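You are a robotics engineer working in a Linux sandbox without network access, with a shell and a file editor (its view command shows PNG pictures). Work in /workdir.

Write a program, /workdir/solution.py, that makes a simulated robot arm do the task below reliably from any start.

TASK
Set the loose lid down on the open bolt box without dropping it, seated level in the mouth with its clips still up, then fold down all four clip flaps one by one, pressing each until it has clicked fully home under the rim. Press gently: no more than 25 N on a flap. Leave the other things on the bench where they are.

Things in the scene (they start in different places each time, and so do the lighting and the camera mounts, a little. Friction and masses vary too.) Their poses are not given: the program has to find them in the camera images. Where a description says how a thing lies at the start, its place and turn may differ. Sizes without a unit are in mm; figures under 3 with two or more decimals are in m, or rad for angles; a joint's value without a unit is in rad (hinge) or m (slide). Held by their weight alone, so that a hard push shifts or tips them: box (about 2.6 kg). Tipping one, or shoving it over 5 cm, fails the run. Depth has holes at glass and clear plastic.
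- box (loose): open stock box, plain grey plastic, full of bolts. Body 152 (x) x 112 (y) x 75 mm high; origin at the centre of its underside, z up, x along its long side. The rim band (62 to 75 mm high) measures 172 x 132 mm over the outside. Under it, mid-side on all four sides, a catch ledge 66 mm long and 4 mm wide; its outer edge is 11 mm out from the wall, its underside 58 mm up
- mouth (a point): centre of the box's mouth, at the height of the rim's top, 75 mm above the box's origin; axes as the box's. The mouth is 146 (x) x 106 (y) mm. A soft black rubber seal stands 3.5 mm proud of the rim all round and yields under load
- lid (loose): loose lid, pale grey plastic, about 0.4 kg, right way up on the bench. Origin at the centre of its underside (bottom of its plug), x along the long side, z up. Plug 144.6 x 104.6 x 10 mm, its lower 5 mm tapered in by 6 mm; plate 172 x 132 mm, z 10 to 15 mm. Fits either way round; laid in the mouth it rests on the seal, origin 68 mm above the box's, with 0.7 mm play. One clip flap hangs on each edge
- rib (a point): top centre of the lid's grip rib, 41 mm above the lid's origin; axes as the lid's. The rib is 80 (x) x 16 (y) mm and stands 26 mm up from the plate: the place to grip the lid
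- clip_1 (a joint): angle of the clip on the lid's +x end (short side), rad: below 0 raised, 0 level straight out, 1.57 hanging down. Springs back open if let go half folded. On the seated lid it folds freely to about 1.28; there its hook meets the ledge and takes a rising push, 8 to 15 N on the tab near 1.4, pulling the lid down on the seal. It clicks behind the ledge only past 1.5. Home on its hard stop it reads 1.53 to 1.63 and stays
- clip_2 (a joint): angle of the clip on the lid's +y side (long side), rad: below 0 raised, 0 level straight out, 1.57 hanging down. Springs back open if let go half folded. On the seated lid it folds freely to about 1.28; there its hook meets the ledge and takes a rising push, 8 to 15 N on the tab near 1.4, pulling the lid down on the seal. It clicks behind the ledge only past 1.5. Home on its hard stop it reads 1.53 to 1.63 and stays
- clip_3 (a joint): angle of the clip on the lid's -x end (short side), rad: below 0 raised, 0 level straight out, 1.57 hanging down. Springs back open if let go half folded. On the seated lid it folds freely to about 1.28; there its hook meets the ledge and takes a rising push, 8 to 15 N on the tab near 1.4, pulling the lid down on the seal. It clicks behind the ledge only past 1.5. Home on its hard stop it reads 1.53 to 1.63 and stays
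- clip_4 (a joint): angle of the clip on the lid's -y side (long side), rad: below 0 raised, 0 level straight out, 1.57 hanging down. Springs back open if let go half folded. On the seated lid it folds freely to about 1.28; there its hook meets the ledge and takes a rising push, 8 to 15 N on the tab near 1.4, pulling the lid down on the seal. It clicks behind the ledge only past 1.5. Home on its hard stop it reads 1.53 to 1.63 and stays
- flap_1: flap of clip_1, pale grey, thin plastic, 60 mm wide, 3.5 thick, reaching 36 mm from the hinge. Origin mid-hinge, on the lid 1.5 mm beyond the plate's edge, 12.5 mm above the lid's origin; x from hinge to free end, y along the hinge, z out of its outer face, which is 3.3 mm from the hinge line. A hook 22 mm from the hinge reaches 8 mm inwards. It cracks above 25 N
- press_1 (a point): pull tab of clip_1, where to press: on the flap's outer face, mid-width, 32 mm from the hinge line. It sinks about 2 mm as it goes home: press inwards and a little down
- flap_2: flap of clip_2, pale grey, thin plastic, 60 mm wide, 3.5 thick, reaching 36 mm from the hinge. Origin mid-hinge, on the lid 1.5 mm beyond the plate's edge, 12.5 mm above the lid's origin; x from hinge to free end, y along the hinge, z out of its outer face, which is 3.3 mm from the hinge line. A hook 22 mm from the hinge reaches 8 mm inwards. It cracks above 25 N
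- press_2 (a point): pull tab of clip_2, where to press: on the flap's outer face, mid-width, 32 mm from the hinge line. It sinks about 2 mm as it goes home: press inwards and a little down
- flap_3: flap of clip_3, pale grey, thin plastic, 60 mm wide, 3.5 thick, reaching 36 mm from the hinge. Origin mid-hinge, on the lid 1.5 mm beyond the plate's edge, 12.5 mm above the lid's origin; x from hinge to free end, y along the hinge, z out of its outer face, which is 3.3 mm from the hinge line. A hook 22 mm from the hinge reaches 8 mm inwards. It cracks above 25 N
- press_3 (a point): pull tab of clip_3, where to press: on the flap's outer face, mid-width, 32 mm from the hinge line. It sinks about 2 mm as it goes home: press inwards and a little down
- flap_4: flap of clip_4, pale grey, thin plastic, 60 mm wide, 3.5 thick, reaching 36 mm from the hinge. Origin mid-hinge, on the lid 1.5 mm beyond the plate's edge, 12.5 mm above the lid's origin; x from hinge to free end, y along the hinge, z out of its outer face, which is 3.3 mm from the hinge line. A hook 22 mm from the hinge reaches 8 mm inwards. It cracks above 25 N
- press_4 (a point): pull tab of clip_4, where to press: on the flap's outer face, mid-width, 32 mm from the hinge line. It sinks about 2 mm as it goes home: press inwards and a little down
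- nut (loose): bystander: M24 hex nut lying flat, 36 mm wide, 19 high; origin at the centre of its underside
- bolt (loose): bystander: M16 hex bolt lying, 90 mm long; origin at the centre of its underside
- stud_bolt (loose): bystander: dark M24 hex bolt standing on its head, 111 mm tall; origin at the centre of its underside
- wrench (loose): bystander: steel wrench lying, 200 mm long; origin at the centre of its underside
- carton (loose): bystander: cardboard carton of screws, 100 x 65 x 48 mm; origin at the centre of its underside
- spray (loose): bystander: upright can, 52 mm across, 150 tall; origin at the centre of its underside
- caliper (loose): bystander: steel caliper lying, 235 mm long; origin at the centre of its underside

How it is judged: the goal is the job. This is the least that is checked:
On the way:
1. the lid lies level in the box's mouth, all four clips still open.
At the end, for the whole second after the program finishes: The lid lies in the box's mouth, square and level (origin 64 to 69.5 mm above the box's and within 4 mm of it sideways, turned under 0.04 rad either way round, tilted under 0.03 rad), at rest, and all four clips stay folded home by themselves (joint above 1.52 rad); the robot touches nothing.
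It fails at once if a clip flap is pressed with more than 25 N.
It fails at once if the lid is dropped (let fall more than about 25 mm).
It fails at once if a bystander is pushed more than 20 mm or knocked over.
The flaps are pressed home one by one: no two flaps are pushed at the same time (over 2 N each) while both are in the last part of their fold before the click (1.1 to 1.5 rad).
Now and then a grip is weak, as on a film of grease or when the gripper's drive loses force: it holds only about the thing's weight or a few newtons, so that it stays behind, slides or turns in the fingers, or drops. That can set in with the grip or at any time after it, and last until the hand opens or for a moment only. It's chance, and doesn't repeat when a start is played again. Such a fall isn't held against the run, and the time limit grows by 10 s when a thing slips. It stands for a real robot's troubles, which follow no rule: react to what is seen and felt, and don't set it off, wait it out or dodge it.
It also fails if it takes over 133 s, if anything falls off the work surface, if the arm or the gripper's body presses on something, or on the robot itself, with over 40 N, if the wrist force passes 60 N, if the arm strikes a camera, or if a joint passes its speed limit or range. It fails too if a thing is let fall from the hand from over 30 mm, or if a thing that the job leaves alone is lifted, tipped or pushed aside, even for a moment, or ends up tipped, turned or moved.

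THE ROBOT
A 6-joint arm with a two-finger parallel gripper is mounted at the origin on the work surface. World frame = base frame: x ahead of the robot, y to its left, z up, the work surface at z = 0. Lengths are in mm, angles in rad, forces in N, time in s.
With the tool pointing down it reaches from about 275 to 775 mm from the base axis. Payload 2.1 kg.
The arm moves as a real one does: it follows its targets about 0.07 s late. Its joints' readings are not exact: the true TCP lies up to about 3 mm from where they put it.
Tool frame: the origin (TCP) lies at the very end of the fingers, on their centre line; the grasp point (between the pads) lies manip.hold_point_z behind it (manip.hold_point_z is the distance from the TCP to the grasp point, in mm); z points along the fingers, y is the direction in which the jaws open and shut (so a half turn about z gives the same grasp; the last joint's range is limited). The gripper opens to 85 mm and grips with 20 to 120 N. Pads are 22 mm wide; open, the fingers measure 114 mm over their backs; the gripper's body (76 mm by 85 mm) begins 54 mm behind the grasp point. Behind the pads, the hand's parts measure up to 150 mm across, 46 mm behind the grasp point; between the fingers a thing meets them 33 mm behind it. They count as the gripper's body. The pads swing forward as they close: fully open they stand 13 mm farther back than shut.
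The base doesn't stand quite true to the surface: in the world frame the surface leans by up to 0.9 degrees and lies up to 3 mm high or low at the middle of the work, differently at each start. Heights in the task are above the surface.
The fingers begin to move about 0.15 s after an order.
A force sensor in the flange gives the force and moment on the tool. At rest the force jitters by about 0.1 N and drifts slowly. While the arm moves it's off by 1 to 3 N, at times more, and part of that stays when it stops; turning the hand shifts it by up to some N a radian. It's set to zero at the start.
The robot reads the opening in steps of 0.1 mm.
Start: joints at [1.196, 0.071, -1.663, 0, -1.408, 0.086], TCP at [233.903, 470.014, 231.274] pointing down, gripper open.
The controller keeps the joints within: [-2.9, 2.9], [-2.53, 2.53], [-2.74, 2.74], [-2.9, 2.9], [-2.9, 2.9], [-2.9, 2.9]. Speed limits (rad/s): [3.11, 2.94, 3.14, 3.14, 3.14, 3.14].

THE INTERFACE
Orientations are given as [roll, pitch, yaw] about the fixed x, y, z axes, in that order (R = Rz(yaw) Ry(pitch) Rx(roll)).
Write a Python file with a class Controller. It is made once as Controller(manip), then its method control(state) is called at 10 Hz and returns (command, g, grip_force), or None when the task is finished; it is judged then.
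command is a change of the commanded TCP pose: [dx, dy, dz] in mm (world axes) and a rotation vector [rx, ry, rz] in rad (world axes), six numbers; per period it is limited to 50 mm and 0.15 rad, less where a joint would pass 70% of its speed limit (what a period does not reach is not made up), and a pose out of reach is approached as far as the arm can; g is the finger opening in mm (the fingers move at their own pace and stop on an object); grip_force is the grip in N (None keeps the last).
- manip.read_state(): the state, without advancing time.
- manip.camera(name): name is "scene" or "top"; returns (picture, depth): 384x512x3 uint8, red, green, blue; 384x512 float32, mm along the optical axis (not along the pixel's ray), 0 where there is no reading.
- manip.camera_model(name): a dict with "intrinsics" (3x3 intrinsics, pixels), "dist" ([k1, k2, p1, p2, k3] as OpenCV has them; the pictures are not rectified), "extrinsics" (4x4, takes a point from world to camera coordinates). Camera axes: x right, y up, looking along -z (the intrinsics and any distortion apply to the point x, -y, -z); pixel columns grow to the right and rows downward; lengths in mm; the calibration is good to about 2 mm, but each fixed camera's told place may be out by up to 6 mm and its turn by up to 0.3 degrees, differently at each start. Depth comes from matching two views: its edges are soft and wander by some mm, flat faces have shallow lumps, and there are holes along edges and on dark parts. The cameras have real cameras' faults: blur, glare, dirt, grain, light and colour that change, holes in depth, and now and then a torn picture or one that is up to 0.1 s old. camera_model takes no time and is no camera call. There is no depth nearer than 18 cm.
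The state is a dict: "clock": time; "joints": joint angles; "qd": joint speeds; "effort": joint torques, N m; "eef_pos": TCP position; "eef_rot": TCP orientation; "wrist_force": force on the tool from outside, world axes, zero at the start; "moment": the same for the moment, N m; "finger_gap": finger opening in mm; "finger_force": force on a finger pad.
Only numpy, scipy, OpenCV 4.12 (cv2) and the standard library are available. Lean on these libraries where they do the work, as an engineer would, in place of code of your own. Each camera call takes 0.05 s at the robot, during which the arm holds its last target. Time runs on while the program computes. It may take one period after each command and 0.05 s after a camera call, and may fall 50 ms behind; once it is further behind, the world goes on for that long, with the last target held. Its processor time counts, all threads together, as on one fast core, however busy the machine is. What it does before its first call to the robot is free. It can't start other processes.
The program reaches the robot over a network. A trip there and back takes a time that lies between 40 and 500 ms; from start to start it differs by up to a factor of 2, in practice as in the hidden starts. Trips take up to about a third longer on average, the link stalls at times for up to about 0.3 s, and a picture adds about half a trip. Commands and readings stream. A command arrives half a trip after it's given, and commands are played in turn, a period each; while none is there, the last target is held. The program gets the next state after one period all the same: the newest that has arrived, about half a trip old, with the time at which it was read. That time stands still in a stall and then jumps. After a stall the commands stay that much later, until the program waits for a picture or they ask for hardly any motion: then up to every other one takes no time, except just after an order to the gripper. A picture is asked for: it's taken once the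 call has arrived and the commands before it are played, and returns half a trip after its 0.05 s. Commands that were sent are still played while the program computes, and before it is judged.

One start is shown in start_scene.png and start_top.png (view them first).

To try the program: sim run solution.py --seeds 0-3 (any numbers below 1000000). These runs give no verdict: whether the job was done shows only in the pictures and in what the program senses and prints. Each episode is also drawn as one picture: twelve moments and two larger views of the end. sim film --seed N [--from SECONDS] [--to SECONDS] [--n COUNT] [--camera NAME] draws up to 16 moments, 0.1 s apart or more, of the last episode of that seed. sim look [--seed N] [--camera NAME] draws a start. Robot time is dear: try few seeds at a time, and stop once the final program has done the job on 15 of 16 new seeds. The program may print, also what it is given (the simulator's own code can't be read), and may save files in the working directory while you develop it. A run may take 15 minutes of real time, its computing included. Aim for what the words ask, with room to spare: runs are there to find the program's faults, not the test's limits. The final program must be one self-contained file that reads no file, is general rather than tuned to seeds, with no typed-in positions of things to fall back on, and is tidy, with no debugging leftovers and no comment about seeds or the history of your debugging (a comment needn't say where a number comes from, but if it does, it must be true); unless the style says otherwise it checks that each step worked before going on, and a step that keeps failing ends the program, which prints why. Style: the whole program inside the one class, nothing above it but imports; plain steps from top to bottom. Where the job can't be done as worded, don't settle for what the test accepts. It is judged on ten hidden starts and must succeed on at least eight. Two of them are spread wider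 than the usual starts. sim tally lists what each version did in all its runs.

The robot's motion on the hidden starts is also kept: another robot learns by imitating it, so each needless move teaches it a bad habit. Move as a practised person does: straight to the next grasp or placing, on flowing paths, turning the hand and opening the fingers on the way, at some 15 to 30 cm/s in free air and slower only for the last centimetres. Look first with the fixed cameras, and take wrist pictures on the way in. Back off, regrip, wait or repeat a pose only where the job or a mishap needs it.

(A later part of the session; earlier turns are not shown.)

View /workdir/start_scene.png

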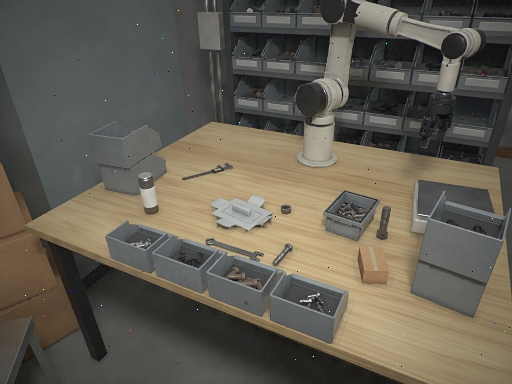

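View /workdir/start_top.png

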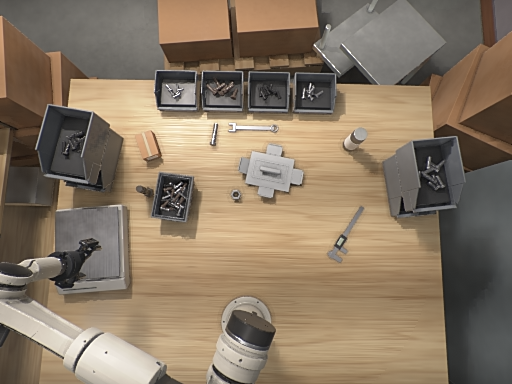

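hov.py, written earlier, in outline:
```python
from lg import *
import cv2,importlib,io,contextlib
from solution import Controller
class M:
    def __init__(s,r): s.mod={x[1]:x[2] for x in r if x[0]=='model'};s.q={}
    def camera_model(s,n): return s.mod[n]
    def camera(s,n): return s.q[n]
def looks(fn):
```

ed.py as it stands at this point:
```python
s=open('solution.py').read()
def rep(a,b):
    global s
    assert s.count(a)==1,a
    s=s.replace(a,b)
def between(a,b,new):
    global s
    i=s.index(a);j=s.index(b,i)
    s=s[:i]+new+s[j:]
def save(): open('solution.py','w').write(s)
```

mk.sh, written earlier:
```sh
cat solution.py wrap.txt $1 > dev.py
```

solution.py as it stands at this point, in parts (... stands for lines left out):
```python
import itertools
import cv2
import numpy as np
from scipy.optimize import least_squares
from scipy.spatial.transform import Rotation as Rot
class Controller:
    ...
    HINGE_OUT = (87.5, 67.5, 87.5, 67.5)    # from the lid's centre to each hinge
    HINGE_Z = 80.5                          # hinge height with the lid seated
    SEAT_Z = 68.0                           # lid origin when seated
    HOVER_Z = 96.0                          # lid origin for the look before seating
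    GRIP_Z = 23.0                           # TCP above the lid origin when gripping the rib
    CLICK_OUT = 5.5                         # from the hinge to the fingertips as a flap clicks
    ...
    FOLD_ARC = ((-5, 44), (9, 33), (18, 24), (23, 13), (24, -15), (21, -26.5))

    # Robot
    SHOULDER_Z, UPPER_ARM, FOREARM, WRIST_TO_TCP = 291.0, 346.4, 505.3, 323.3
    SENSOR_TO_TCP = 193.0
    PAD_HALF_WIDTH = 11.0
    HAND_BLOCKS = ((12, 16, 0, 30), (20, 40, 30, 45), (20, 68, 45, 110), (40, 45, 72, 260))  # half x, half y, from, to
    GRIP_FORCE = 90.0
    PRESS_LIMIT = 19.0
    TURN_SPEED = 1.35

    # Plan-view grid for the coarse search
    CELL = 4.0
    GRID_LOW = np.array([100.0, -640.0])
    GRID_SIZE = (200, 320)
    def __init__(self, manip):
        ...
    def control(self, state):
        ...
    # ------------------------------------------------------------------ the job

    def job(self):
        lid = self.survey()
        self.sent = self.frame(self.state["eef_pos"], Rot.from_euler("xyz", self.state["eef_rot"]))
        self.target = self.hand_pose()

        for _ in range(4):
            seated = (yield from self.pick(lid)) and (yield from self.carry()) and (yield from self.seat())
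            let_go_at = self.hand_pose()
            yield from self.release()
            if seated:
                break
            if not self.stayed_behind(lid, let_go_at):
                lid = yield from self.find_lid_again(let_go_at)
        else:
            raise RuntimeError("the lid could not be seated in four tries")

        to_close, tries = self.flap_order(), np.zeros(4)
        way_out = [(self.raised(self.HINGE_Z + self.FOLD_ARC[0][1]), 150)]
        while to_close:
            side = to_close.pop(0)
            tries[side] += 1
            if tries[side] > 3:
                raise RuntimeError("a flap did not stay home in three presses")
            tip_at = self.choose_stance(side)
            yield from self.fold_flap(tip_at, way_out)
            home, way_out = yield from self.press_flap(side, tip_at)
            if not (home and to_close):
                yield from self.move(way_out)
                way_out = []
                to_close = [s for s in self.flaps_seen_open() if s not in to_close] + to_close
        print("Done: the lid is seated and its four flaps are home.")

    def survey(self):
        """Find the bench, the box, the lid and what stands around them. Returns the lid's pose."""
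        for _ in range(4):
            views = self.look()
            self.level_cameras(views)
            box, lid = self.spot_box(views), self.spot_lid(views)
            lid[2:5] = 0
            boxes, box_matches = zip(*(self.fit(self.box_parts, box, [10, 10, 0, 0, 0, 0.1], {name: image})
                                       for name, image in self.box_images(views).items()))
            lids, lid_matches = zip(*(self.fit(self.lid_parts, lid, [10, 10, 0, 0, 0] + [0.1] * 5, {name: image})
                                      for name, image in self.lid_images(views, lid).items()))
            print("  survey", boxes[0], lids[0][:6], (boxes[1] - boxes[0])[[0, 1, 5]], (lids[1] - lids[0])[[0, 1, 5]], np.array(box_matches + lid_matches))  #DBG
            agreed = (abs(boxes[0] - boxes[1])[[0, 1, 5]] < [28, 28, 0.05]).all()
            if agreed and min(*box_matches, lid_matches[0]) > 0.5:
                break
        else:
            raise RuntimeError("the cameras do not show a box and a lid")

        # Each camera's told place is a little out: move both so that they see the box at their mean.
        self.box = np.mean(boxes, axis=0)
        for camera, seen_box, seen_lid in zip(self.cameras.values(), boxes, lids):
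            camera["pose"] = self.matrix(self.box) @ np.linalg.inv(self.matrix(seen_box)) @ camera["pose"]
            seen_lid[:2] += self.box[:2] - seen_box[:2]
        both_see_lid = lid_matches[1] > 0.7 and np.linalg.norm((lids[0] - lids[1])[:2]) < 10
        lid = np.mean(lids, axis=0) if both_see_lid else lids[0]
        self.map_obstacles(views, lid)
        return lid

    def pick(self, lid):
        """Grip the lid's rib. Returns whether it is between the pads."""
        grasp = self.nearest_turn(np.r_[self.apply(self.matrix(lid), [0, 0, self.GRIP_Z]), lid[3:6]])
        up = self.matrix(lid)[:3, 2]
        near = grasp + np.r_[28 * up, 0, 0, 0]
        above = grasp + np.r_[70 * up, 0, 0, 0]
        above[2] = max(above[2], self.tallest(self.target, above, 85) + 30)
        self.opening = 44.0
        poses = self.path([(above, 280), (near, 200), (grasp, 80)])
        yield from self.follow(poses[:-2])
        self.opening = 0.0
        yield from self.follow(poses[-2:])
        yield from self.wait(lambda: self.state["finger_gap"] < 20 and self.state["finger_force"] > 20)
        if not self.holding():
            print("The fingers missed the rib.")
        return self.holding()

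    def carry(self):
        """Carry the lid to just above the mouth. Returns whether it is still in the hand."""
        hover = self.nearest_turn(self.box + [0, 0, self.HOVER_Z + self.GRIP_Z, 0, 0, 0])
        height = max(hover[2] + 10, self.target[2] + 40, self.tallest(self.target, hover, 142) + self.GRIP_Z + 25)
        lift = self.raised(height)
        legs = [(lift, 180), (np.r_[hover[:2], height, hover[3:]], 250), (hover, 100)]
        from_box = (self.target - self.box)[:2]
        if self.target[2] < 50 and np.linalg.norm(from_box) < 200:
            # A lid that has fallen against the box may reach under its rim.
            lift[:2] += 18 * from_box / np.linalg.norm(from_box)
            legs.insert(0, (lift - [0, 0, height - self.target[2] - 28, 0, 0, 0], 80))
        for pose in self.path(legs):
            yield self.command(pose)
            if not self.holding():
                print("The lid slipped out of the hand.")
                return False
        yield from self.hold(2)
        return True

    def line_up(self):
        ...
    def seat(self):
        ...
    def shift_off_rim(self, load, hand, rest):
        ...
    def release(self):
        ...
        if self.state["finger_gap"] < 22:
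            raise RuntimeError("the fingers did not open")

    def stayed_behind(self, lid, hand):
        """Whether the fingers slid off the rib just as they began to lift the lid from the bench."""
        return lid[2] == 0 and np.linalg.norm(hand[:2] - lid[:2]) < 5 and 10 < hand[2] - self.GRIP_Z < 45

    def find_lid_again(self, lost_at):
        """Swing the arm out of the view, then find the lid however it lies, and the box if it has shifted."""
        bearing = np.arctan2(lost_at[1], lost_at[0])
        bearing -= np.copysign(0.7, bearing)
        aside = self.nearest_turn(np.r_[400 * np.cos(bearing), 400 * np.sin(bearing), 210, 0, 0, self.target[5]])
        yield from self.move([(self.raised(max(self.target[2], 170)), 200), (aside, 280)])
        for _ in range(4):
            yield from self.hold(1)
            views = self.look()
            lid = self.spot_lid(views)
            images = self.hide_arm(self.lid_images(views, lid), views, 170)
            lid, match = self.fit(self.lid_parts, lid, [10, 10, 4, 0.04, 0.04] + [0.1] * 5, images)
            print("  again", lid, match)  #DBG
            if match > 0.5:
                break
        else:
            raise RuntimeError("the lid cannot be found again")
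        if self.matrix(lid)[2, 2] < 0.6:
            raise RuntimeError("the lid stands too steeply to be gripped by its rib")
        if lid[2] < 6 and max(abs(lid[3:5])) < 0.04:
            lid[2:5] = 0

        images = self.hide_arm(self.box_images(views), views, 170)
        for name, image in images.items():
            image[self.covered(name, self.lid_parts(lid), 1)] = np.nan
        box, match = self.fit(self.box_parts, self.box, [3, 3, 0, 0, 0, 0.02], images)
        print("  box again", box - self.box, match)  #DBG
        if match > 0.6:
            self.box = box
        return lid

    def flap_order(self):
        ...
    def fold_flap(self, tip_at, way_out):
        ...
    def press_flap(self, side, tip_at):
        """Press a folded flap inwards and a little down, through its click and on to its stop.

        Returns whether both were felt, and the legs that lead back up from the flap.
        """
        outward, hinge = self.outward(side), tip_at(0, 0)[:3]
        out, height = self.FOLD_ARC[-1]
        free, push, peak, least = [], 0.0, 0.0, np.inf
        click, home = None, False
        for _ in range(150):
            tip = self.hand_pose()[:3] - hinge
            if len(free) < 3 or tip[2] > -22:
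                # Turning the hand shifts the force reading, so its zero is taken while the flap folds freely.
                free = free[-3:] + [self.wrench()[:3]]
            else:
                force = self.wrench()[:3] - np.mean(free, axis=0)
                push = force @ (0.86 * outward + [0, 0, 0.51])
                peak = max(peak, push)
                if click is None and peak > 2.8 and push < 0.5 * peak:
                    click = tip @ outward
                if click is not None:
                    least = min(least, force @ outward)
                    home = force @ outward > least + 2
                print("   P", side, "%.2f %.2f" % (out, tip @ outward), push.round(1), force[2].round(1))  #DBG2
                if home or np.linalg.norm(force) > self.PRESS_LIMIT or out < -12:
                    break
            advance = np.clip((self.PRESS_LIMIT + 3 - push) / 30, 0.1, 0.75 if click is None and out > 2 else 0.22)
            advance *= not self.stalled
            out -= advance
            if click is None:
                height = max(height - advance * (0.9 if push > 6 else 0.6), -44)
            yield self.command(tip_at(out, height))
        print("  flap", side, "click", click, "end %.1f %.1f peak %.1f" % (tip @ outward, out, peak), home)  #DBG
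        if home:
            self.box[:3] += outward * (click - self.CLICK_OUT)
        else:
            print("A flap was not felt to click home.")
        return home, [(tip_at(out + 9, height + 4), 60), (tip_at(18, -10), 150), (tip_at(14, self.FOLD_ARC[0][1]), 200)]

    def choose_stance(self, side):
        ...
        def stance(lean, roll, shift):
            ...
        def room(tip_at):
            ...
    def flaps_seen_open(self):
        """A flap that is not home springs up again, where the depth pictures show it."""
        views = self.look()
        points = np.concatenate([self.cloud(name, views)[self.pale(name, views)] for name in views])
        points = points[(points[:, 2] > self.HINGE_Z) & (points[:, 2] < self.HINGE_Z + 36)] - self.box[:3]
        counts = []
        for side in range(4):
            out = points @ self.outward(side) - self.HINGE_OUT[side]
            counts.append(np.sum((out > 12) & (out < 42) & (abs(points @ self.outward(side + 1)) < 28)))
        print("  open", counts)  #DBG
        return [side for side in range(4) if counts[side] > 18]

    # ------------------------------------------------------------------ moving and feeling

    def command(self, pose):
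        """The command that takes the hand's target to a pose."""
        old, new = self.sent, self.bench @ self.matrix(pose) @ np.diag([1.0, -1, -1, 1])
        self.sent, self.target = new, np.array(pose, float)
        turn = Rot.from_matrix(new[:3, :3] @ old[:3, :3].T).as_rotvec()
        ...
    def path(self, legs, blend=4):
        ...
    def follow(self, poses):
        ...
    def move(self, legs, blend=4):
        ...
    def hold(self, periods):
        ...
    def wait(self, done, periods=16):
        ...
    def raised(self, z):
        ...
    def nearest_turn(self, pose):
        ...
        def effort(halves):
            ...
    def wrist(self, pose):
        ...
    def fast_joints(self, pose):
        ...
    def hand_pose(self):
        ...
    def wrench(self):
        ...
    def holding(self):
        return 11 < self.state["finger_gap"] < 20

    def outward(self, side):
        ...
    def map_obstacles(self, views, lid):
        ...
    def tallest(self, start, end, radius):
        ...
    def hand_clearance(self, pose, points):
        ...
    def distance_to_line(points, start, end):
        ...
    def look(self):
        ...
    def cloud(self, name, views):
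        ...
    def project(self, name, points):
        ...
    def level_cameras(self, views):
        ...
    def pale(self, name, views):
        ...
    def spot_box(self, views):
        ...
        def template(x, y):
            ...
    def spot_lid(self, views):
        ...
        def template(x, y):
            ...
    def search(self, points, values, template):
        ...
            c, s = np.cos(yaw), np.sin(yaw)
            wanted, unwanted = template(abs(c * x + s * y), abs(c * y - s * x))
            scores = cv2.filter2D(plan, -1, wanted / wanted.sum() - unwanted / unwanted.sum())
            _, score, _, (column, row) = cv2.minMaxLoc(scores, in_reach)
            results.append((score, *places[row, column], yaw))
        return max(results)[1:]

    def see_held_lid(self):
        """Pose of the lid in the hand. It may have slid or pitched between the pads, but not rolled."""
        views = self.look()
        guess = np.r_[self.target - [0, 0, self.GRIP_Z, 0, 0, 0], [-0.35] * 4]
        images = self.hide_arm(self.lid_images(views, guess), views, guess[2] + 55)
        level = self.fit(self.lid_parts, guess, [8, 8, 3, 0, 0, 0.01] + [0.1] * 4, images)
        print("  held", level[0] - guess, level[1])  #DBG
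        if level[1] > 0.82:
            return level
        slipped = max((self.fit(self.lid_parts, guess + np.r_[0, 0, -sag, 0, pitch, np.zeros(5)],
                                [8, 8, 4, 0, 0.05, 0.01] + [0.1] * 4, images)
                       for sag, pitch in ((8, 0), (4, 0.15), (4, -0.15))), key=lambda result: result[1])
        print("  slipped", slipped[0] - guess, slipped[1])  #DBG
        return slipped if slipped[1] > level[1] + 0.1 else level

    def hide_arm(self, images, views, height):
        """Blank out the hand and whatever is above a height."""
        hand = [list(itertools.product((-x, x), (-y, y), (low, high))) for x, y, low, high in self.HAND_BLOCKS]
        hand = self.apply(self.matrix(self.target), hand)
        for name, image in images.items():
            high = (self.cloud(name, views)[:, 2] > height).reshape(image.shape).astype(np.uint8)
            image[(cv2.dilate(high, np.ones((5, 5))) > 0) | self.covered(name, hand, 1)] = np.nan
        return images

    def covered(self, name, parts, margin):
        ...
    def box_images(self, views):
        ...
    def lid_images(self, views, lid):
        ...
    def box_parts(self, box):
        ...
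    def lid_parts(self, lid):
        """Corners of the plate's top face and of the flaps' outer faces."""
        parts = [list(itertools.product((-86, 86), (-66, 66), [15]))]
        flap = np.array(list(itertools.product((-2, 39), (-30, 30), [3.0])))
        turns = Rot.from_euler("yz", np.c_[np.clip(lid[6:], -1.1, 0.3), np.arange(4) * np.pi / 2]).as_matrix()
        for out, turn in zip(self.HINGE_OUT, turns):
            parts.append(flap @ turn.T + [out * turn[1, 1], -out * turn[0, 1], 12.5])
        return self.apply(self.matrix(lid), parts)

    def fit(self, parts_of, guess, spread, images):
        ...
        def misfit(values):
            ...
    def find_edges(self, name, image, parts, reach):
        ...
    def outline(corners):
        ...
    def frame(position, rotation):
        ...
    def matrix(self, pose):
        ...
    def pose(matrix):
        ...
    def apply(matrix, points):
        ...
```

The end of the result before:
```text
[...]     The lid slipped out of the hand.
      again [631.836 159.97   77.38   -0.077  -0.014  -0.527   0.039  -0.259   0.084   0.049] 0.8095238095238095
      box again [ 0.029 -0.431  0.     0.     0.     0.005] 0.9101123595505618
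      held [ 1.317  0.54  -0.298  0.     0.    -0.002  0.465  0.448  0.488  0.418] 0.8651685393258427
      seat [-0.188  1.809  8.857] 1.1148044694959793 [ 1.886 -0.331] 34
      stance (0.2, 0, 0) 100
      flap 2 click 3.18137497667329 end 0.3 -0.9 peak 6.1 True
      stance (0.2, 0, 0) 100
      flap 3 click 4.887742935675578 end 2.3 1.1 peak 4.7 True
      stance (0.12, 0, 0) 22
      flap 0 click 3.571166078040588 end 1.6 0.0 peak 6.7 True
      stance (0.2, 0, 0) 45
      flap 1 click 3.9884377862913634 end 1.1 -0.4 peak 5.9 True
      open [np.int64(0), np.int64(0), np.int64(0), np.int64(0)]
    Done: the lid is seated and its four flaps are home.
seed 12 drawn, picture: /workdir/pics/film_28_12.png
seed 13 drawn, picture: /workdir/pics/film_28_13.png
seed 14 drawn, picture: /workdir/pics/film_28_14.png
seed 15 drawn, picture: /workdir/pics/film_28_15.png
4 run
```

```bash
cd /workdir; python3 hov.py $(grep -o 'logs/.*pkl' out.txt) >/dev/null; python3 - <<'E'
import cv2,numpy as np
cv2.imwrite('pics/G.png',np.vstack([cv2.imread('pics/film_28_%d.png'%k)[:675] for k in (12,13)]))
E
```

View /workdir/pics/F.png

View /workdir/pics/G.png

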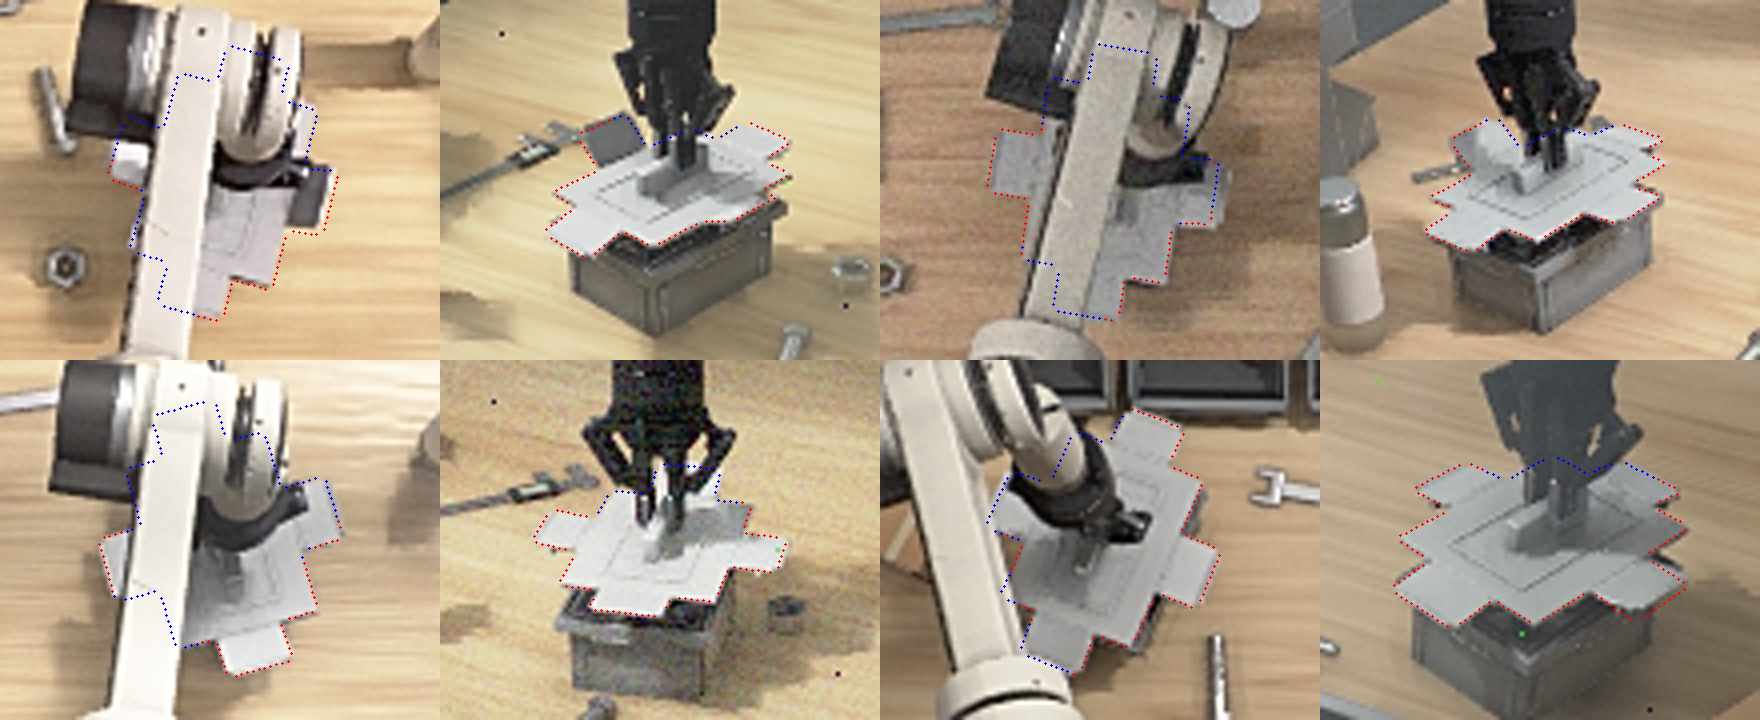

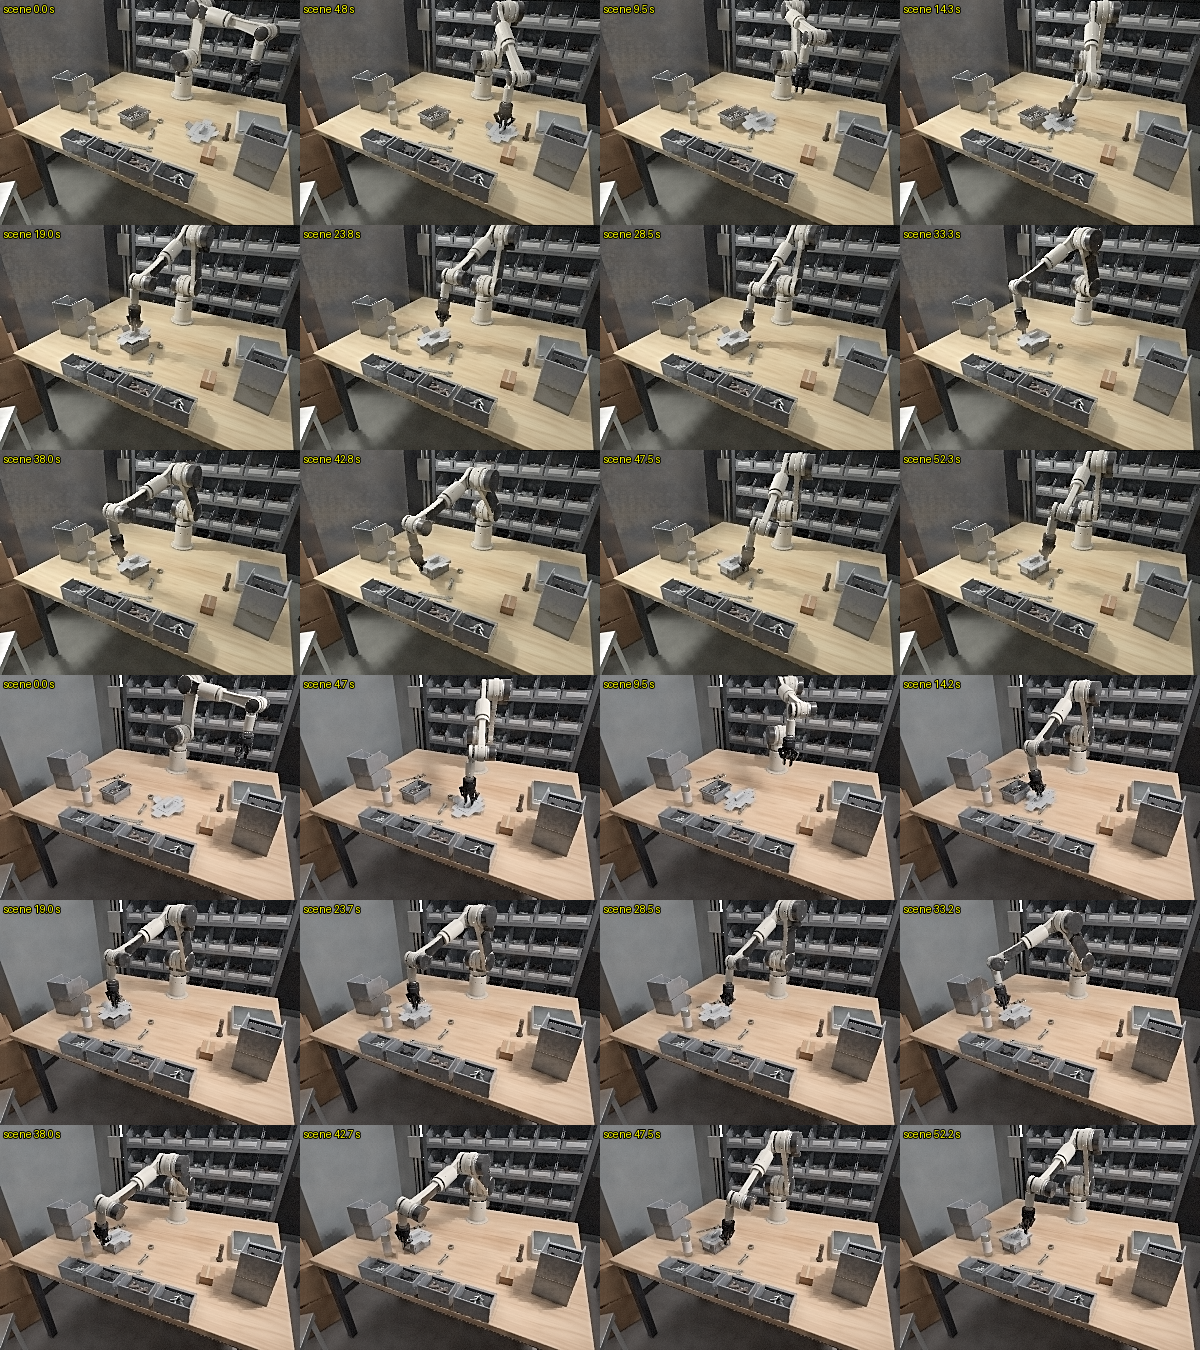

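```bash
cd /workdir; cat > t12.py <<'E'
from hov import *
import copy
cases=[]
for fn in sorted(glob.glob('logs/*'),key=os.path.getmtime)[1:]:
    r=read(fn);S=[x for x in r if x[0]=='st']
    if not S[50][3].any():continue
    keep=None
    with contextlib.redirect_stdout(io.StringIO()):
      for c,last,m in looks(fn):
        if abs(last[3][2]-119)<.1 and last[4]==0: keep=(c,last[3].copy(),c.look())
    c.state=[x for x in S if x[1].startswith('release')][-1][2];p=c.hand_pose();c,t,v=keep;c.target=t
    cases.append((fn,c,v,np.r_[t[:2]-p[:2],91-p[2],t[5]-p[5]]))
def run(name,f):
    E=[]
    for fn,c,v,tr in cases:
        g=np.r_[c.target-[0,0,23,0,0,0],[-.35]*4];I=c.hide_arm(c.lid_images(v,g),v,151)
        q,m=f(c,g,I);E.append(np.r_[(q-g)[:3]-tr[:3],m,c.box[1]])
    E=np.array(E);print(name,'mean',E.mean(0)[:4],'rms',np.sqrt((E[:,:3]**2).mean(0)),'max',abs(E[:,:3]).max(0));return E
def F(fl,zs=3):return lambda c,g,I:c.fit(c.lid_parts,g,[8,8,zs,0,0,.01]+[fl]*4,I)
def multi(zs,fl=.15):
    def f(c,g,I):
        return max((c.fit(c.lid_parts,np.r_[g[:6],[a]*4],[8,8,zs,0,0,.01]+[fl]*4,I) for a in(-.5,-.1)),key=lambda r:r[1])
    return f
def twice(zs):
    def f(c,g,I):
        q,m=multi(zs)(c,g,I);return c.fit(c.lid_parts,np.r_[q[:2],g[2:6],q[6:]],[8,8,zs,0,0,.01]+[.15]*4,I)
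    return f
if __name__=='__main__':
  print(run('base',F(.1)));run('fl.3',F(.3));print(run('multi',multi(3)));run('multi z1',multi(1));run('twice',twice(3))
E
python3 t12.py
```

```text
base mean [ 1.746  0.732 -0.335  0.857] rms [2.594 1.748 0.948] max [6.745 3.759 1.903]
[[   2.231    1.758   -1.488    0.926 -247.489]
 [   1.236    1.251    0.489    0.933  189.305]
 [   2.71     0.455    0.276    0.88   166.187]
 [   3.033    1.69    -0.36     0.891 -181.617]
 [  -1.714    0.389   -0.474    0.871   82.998]
 [   0.714    0.165   -1.255    0.922  226.15 ]
 [   0.579    3.759    0.297    0.874 -153.746]
 [   0.681    0.863    0.894    0.908  200.677]
 [   6.745   -2.152   -1.903    0.649 -106.41 ]
 [   1.55     2.668   -1.127    0.836 -219.109]
 [   2.07    -0.922    0.732    0.865  199.65 ]
 [   1.115   -1.138   -0.105    0.727 -129.637]]
fl.3 mean [ 1.378  0.74  -0.036  0.846] rms [2.057 1.9   0.906] max [4.464 3.743 1.77 ]
multi mean [ 1.671  1.032 -0.097  0.911] rms [2.261 1.673 0.794] max [4.518 3.762 1.378]
[[   2.12     1.954   -1.378    0.918 -247.489]
 [   1.228    1.274    0.496    0.927  189.305]
 [   2.72     0.464    0.411    0.885  166.187]
 [   3.019    1.691   -0.331    0.891 -181.617]
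 [  -1.786    0.361   -0.396    0.864   82.998]
 [   0.711    0.114   -1.254    0.923  226.15 ]
 [   0.546    3.762    0.355    0.891 -153.746]
 [   0.71     0.876    0.938    0.914  200.677]
 [   4.518   -0.087   -0.95     0.933 -106.41 ]
 [   1.436    3.01    -0.563    0.901 -219.109]
 [   2.108   -0.971    0.59     0.994  199.65 ]
 [   2.718   -0.059    0.918    0.889 -129.637]]
multi z1 mean [ 1.278  0.914 -0.218  0.907] rms [2.246 1.762 0.765] max [4.552 3.822 1.282]
twice mean [ 1.302  0.896 -0.319  0.912] rms [2.189 1.78  0.909] max [4.474 3.803 1.871]
```

```bash
cd /workdir; cat > t13.py <<'E'
from t12 import *
import itertools
from scipy.spatial.transform import Rotation as Rot
for zl,fl,L in ((15,3,39),(12,3,39),(10,3,39),(10,0,39),(12,1,41),(12,1,37)):
    def lid_parts(self,lid):
        parts=[list(itertools.product((-86,86),(-66,66),(zl-.01,15)))]
        flap=np.array(list(itertools.product((-2,L),(-30,30),(fl,3.3))))
        turns=Rot.from_euler("yz",np.c_[np.clip(lid[6:],-1.1,.3),np.arange(4)*np.pi/2]).as_matrix()
        for out,turn in zip(self.HINGE_OUT,turns):parts.append(flap@turn.T+[out*turn[1,1],-out*turn[0,1],12.5])
        return self.apply(self.matrix(lid),parts)
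    Controller.lid_parts=lid_parts
    run(str((zl,fl,L)),multi(2))
E
python3 t13.py
python3 - <<'E'
from hov import *
for fn in sorted(glob.glob('logs/*'),key=os.path.getmtime)[1:]:
    r=read(fn);S=[x for x in r if x[0]=='st']
    if not S[50][3].any():continue
    with contextlib.redirect_stdout(io.StringIO()):
        for c,last,m in looks(fn):pass
    v=c.look();o=[]
    P=np.concatenate([c.cloud(n,v)[c.pale(n,v)] for n in v]);P=P[(P[:,2]>72)&(P[:,2]<118)]-c.box[:3]
    for s in range(4):
        out=P@c.outward(s)-c.HINGE_OUT[s];o.append(int(np.sum((out>16)&(out<42)&(abs(P@c.outward(s+1))<28))))
    print(o)
E
```

```text
(15, 3, 39) mean [ 1.379  0.905 -0.332  0.911] rms [2.191 1.769 0.859] max [4.525 3.754 1.573]
(12, 3, 39) mean [1.353 0.853 1.133 0.897] rms [2.054 1.685 1.429] max [4.549 3.928 2.673]
(10, 3, 39) mean [1.361 0.848 2.209 0.903] rms [2.028 1.613 2.479] max [4.55  4.032 4.038]
(10, 0, 39) mean [1.314 0.846 2.06  0.913] rms [2.018 1.682 2.307] max [4.462 3.892 4.394]
(12, 1, 41) mean [1.272 0.661 0.86  0.932] rms [1.862 1.367 1.233] max [3.934 3.41  2.272]
(12, 1, 37) mean [1.393 1.01  1.209 0.875] rms [2.331 1.898 1.533] max [4.501 3.762 2.845]
[0, 2, 0, 0]
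[0, 0, 0, 0]
[0, 0, 0, 0]
[0, 1, 0, 0]
[0, 0, 0, 0]
[0, 0, 0, 0]
[0, 0, 1, 0]
[0, 2, 0, 0]
[0, 0, 0, 0]
[0, 0, 0, 0]
[0, 0, 0, 0]
[0, 0, 0, 0]
```

```bash
cd /workdir; python3 - <<'E'
from ed import *
rep('"""Corners of the plate\'s top face and of the flaps\' outer faces."""','"""Corners of the parts that look pale: the top of the plate, and the flaps with their pull tabs."""')
rep("(-66, 66), [15]))]","(-66, 66), (13, 15)))]")
rep("itertools.product((-2, 39), (-30, 30), [3.0])","itertools.product((-2, 41), (-30, 30), (1, 3.3))")
rep("-1.1, 0.3)","-1.3, 0.3)")
between("    def see_held_lid(","    def hide_arm",'''    def see_held_lid(self):
        """Pose of the lid in the hand, and its match. It may have slid or pitched between the pads."""
        views = self.look()
        expected = self.target - [0, 0, self.GRIP_Z, 0, 0, 0]
        images = self.hide_arm(self.lid_images(views, expected), views, expected[2] + 55)

        def best_fit(starts, pitch_spread):
            return max((self.fit(self.lid_parts, np.r_[expected + [0, 0, -sag, 0, pitch, 0], [flaps] * 4],
                                 [8, 8, 3, 0, pitch_spread, 0.01] + [0.15] * 4, images)
                        for sag, pitch, flaps in starts), key=lambda result: result[1])

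        level = best_fit([(0, 0, -0.5), (0, 0, -0.1)], 0)
        print("  held", level[0][:6] - expected, level[0][6:], level[1])  #DBG
        if level[1] > 0.82:
            return level
        slipped = best_fit([(9, 0, -0.3), (4, 0.15, -0.3), (4, -0.15, -0.3)], 0.05)
        print("  slipped", slipped[0][:6] - expected, slipped[1])  #DBG
        return slipped if slipped[1] > level[1] + 0.1 else level

''')
rep("(points[:, 2] > self.HINGE_Z) & (points[:, 2] < self.HINGE_Z + 36)","(points[:, 2] > self.HINGE_Z - 8) & (points[:, 2] < self.HINGE_Z + 38)")
between("        counts = []\n","    # ------------------------------------------------------------------ moving",'''        counts = []
        for side in range(4):
            out = points @ self.outward(side) - self.HINGE_OUT[side]
            counts.append(np.sum((out > 16) & (out < 42) & (abs(points @ self.outward(side + 1)) < 28)))
        print("  open", np.array(counts))  #DBG
        return [side for side in range(4) if counts[side] > 12]

''')
rep("outward * (click - self.CLICK_OUT)","outward * np.clip(click - self.CLICK_OUT, -6, 6)")
rep("return 11 < self.state[\"finger_gap\"] < 20","return self.state[\"finger_gap\"] > 11")
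rep("""        if not self.holding():
            print("The fingers missed the rib.")
        return self.holding()
""","""        gripped = self.holding() and self.state["finger_gap"] < 20
        if not gripped:
            print("The fingers missed the rib.")
        return gripped
""")
rep("if self.target[2] < 50 and np.linalg.norm(from_box) < 200:","if self.target[2] < 50 and np.linalg.norm(from_box) < 185:")
save()
E
cat > inj5.txt <<'E'
    n_press = 0
    def press_flap(s, side, tip_at):
        s.n_press += 1
        if s.n_press == 1 + int(s.name[5:13], 16) % 4:
            print('INJECT skip', side)
            return True, [(tip_at(24, -20), 60), (tip_at(18, -10), 150), (tip_at(14, 44), 200)]
        return (yield from _Base.press_flap(s, side, tip_at))
E
sh mk.sh inj5.txt; sim run dev.py --seeds 16-19 > out.txt; grep -v '  [PS] ' out.txt
```

```text
seed 16: ran (49.92 s, 0.33 s of it while the program computed)
  peaks (forces smoothed over 0.04 s; joint_speed as a share of its limit): {'wrist_N': 14.15, 'joint_speed': 0.47}
  printed:
    log logs/000b8f91.pkl
      survey [ 481.611 -261.939    0.       0.       0.      -0.124] [508.243 202.376   0.      0.      0.      1.28 ] [ 0.838 -0.231  0.008] [-3.63  -0.338  0.032] [1.    0.689 1.    0.833]
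      held [-1.707 -2.324  0.398  0.     0.    -0.   ] [-0.169 -0.518 -0.123 -0.579] 0.9313725490196079
      seat [ 0.065  1.432 15.49 ] -0.16383428472656192 [ 0.331 -0.884] 33
      stance (0.2, 0, 0) 100
      flap 2 click 2.1373222004724735 end -3.2 -4.5 peak 5.3 True
      stance (0.2, 0, 0) 100
    INJECT skip 3
      stance (0.2, 0, 0) 46
      flap 0 click 7.841833925101767 end 3.6 2.0 peak 6.3 True
      stance (0.2, 0, 0) 100
      flap 1 click 4.327274108259532 end 1.5 -0.1 peak 4.1 True
      open [ 0  0  1 15]
      stance (0.2, 0, 0) 100
      flap 3 click 4.869938169338484 end 1.9 0.5 peak 4.9 True
      open [0 0 0 1]
    Done: the lid is seated and its four flaps are home.
seed 17: ran (40.73 s, 0.51 s of it while the program computed)
  peaks (forces smoothed over 0.04 s; joint_speed as a share of its limit): {'wrist_N': 16.47, 'joint_speed': 0.47}
  printed:
    log logs/0016e0c0.pkl
      survey [563.461 239.055   0.      0.      0.     -0.103] [ 555.493 -150.072    0.       0.       0.       1.482] [ 7.984 -8.462 -0.001] [ 7.742 -5.199  0.012] [0.64  0.945 1.    0.939]
      held [-2.537 -0.125  0.101  0.     0.    -0.007] [-0.611 -0.482 -0.114 -0.554] 0.7272727272727273
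      slipped [-2.83   0.225 -0.522  0.    -0.005 -0.004] 0.7988165680473372
      seat [-1.979  0.056  8.504] 0.2884105283242917 [ 0.542 -3.713] 49
      stance (0.2, 0, 0) 100
    INJECT skip 2
      stance (0.2, 0, 0) 100
      flap 3 click 7.0300614632119025 end 2.7 1.7 peak 5.1 True
      stance (0.2, 0, 0) 55
      flap 0 click 7.132365319488445 end 3.7 2.5 peak 5.9 True
      stance (0.2, 0, 0) 15
      flap 1 click 6.577309235540414 end 3.0 1.7 peak 4.9 True
      open [0 0 7 0]
    Done: the lid is seated and its four flaps are home.
seed 18: ran (38.57 s, 0.42 s of it while the program computed)
  peaks (forces smoothed over 0.04 s; joint_speed as a share of its limit): {'wrist_N': 12.62, 'joint_speed': 0.38}
  printed:
    log logs/0023da70.pkl
      survey [ 544.511 -219.001    0.       0.       0.      -0.334] [607.523 136.544   0.      0.      0.     -0.981] [-2.467  2.727 -0.004] [-3.002  3.388 -0.006] [0.881 0.928 1.    1.   ]
      held [-1.508  5.456 -2.572  0.     0.    -0.005] [-0.134 -0.027 -0.529 -0.459] 0.92
      seat [-2.193 -0.547 12.151] -1.3201086245550897 [-0.13  -0.421] 33
      stance (0.2, 0, 0) 100
    INJECT skip 2
      stance (0.2, 0, 0) 97
      flap 3 click 7.082537305470843 end 3.4 2.2 peak 4.5 True
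      stance (0.2, 0, 0) 44
      flap 0 click 5.176030928860856 end 2.9 1.3 peak 4.7 True
      stance (0.2, 0, 0) 100
      flap 1 click 5.5980518283309815 end 2.4 1.1 peak 4.5 True
      open [0 1 6 0]
    Done: the lid is seated and its four flaps are home.
seed 19: ran (37.58 s, 0.38 s of it while the program computed)
  peaks (forces smoothed over 0.04 s; joint_speed as a share of its limit): {'wrist_N': 12.46, 'joint_speed': 0.34}
  printed:
    log logs/00393b4d.pkl
      survey [ 542.041 -146.373    0.       0.       0.      -0.349] [461.809 241.982   0.      0.      0.     -0.196] [-4.629 -4.343 -0.002] [-6.776 -1.739 -0.001] [0.931 0.979 1.    1.   ]
      held [ 0.469  1.905 -0.566  0.     0.     0.002] [-0.009  0.035 -0.388 -0.25 ] 0.9389312977099237
      seat [-1.888  0.073 13.822] -0.37647342597112754 [ 0.208 -0.163] 32
      stance (0.2, 0, 0) 100
      flap 2 click 3.9860451077092725 end 0.7 -0.4 peak 3.6 True
      stance (0.2, 0, 0) 100
    INJECT skip 3
      stance (0.2, 0, 0) 73
      flap 0 click 4.79624779162259 end 2.0 0.6 peak 5.4 True
      stance (0.2, 0, 0) 100
      flap 1 click 4.252780595323375 end 1.4 0.3 peak 4.8 True
      open [0 4 0 6]
    Done: the lid is seated and its four flaps are home.
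seed 16 drawn, picture: /workdir/pics/film_32_16.png
seed 17 drawn, picture: /workdir/pics/film_32_17.png
seed 18 drawn, picture: /workdir/pics/film_32_18.png
seed 19 drawn, picture: /workdir/pics/film_32_19.png
4 run
```

```bash
cd /workdir; cat > t14.py <<'E'
from hov import *
import re
R=[]
for fn in re.findall('logs/.*pkl',open('out.txt').read()):
    with contextlib.redirect_stdout(io.StringIO()):
        for c,last,m in looks(fn):
            if abs(last[3][2]-119)>.1:break
    v=c.look();row=[]
    for n in v:
        o=np.clip(c.project(n,c.box[None,:3]+[0,0,70])[0].astype(int)-[55,45],0,[402,294])
        h=c.cloud(n,v)[:,2].reshape(384,512);h=cv2.applyColorMap(np.clip(h*2,0,255).astype(np.uint8),cv2.COLORMAP_TURBO)
        for a in (m.q[n][0][...,::-1],h):row.append(cv2.resize(a[o[1]:o[1]+90,o[0]:o[0]+110],None,fx=4,fy=4,interpolation=cv2.INTER_CUBIC))
    R.append(np.hstack(row))
cv2.imwrite('pics/F.png',np.vstack(R))
E
python3 t14.py
```

View /workdir/pics/F.png

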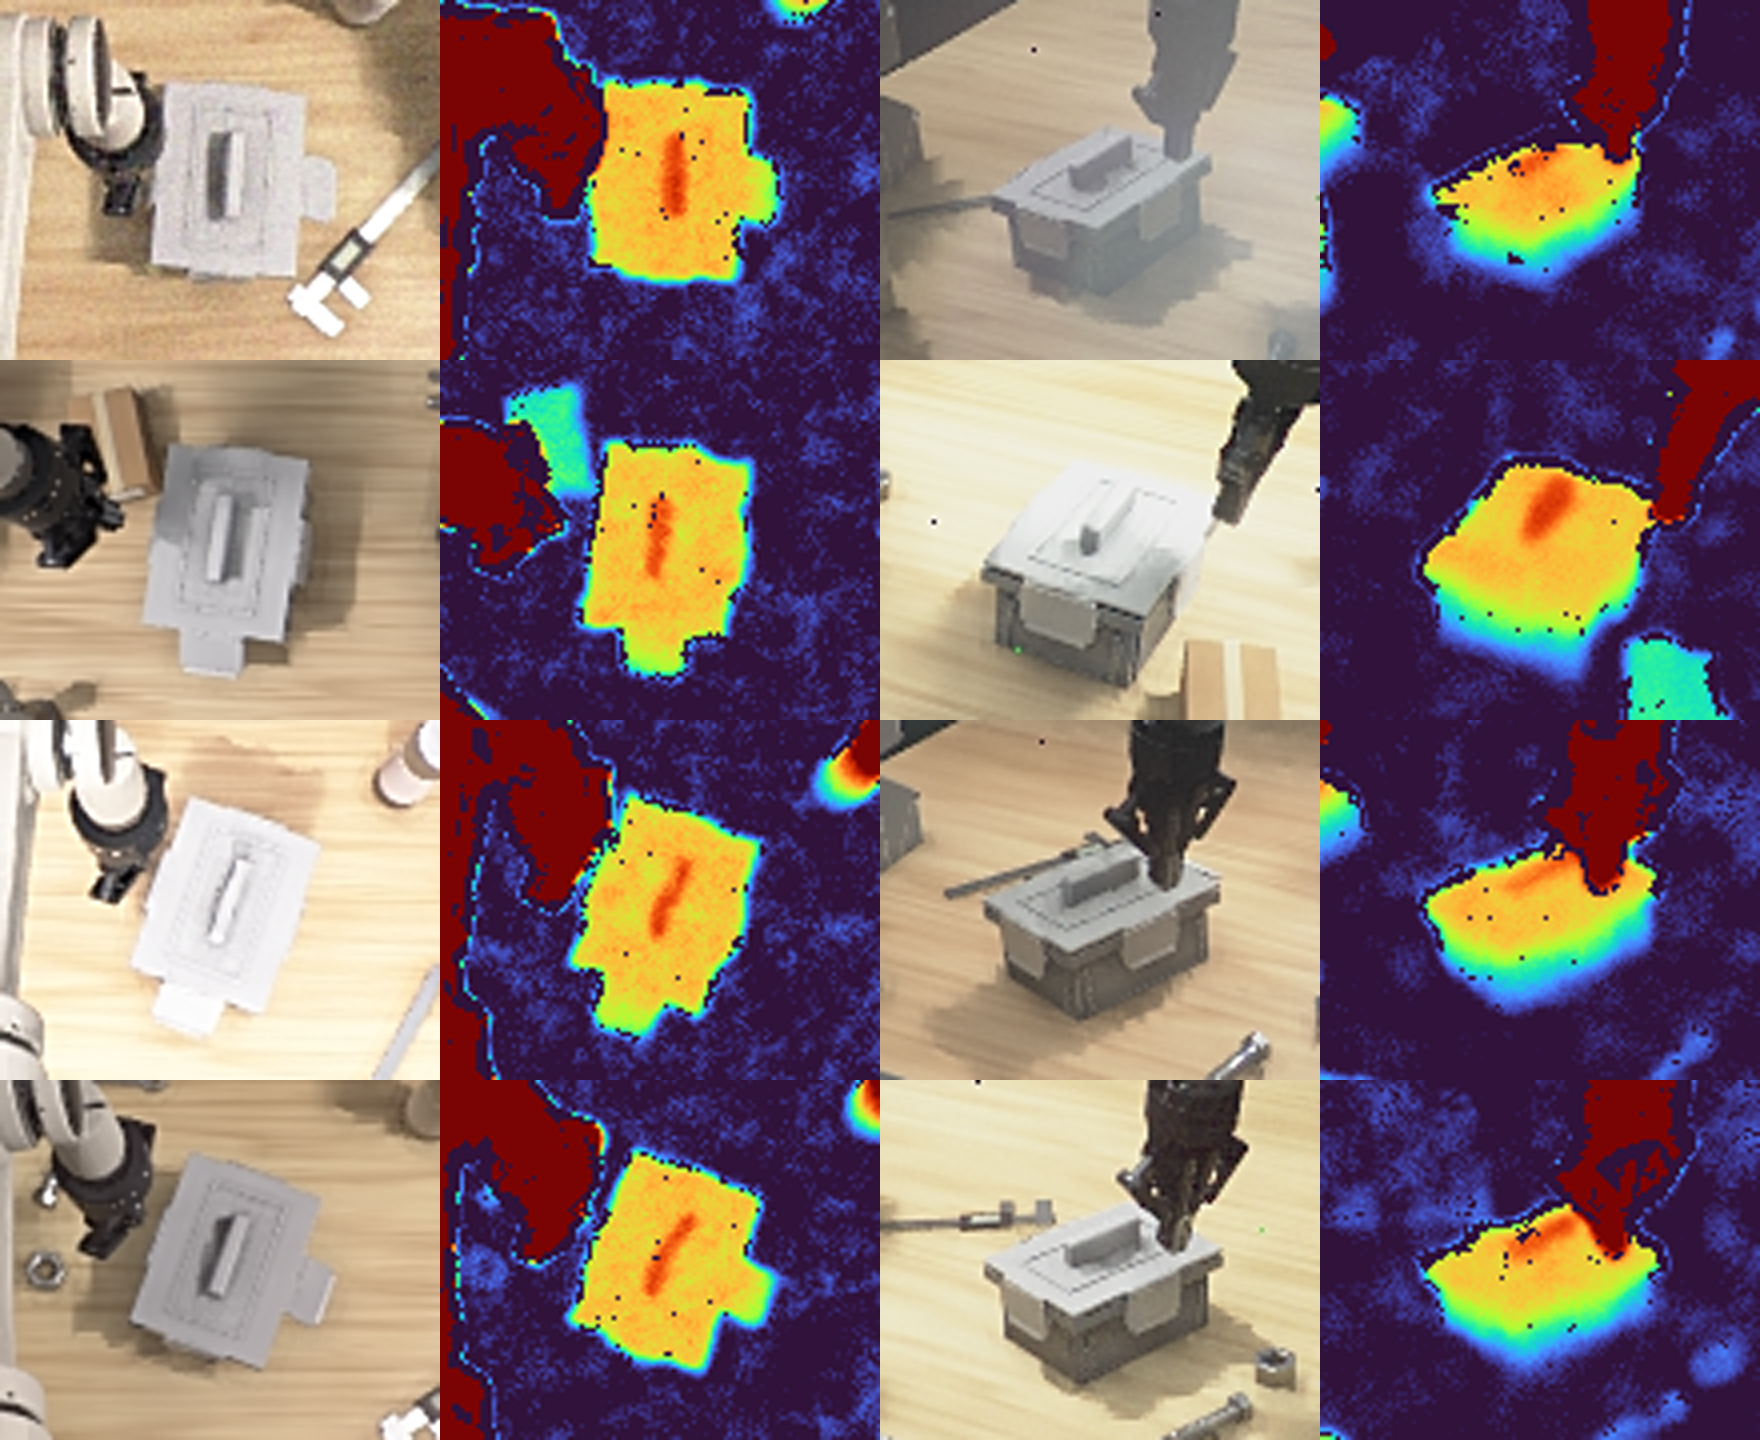

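```bash
cd /workdir; python3 - <<'E'
from ed import *
rep('"""A flap that is not home springs up again, where the depth pictures show it."""','"""A flap that is not home springs back and sticks out from the box, where the depth pictures show it."""')
rep("(points[:, 2] > self.HINGE_Z - 8)","(points[:, 2] > self.HINGE_Z - 24)")
rep("(out > 16) & (out < 42)","(out > 15) & (out < 40)")
rep("counts[side] > 12","counts[side] > 25")
rep("""            if not (home and to_close):
                yield from self.move(way_out)
                way_out = []
                to_close = [s for s in self.flaps_seen_open() if s not in to_close] + to_close
""","""            if home and to_close:
                continue
            yield from self.move(way_out)
            way_out = []
            if not home:
                yield from self.step_aside(self.box)
            to_close = [s for s in self.flaps_seen_open() if s not in to_close] + to_close
""")
between("    def find_lid_again(","        for _ in range(4):\n            yield from self.hold(1)",'''    def step_aside(self, place):
        """Swing the arm out of the cameras' view of a place."""
        bearing = np.arctan2(place[1], place[0])
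        bearing -= np.copysign(0.7, bearing)
        aside = self.nearest_turn(np.r_[400 * np.cos(bearing), 400 * np.sin(bearing), 210, 0, 0, self.target[5]])
        yield from self.move([(self.raised(max(self.target[2], 170)), 200), (aside, 280)])

    def find_lid_again(self):
        """Find the lid however it has come to lie, and the box if it has shifted."""
''')
rep("                lid = yield from self.find_lid_again(let_go_at)\n","                yield from self.step_aside(let_go_at)\n                lid = yield from self.find_lid_again()\n")
rep("""        free, push, peak, least = [], 0.0, 0.0, np.inf
""","""        free, force, push, peak, least = [], np.zeros(3), 0.0, 0.0, np.inf
""")
rep("""            advance = np.clip((self.PRESS_LIMIT + 3 - push) / 30, 0.1, 0.75 if click is None and out > 2 else 0.22)
            advance *= not self.stalled
""","""            # The force is felt late, so go slowly near the stop and more slowly still as the force builds.
            advance = 0.8 if click is None and out > 2 else 0.24
            advance *= (1 - np.linalg.norm(force) / (self.PRESS_LIMIT + 2)) * (not self.stalled)
""")
rep("PRESS_LIMIT = 19.0","PRESS_LIMIT = 17.5")
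save()
from hov import *
for fn in sorted(glob.glob('logs/*'),key=os.path.getmtime)[1:]:
    r=read(fn);S=[x for x in r if x[0]=='st']
    if not S[50][3].any():continue
    o=[]
    with contextlib.redirect_stdout(io.StringIO()) as f:
        for c,last,m in looks(fn):
            if 120<last[3][2]<130 and last[4]==0:c.flaps_seen_open()
    print(fn,[l for l in f.getvalue().split('\n') if 'open' in l])
E
```

```text
logs/00274f25.pkl ['  open [0 3 0 3]']
logs/004185e4.pkl ['  open [0 0 7 0]']
logs/001e9d05.pkl ['  open [0 0 0 4]']
logs/002954eb.pkl ['  open [0 1 0 1]']
logs/001166a4.pkl ['  open [0 0 0 4]']
logs/004d6eb0.pkl ['  open [0 0 0 1]']
logs/001862fa.pkl ['  open [0 0 5 0]']
logs/005a8fa6.pkl ['  open [0 2 0 0]']
logs/0042cf58.pkl ['  open [0 0 6 0]']
logs/00187a6c.pkl ['  open [0 0 0 1]']
logs/001c8093.pkl ['  open [0 0 1 5]']
logs/00358be9.pkl ['  open [0 1 1 2]']
logs/00393b4d.pkl ['  open [ 0  3  0 61]']
logs/0023da70.pkl ['  open [ 0  0 72  5]']
logs/0016e0c0.pkl ['  open [ 0  0 50  0]']
logs/000b8f91.pkl ['  open [ 0  0  1 61]', '  open [0 0 1 5]']
```

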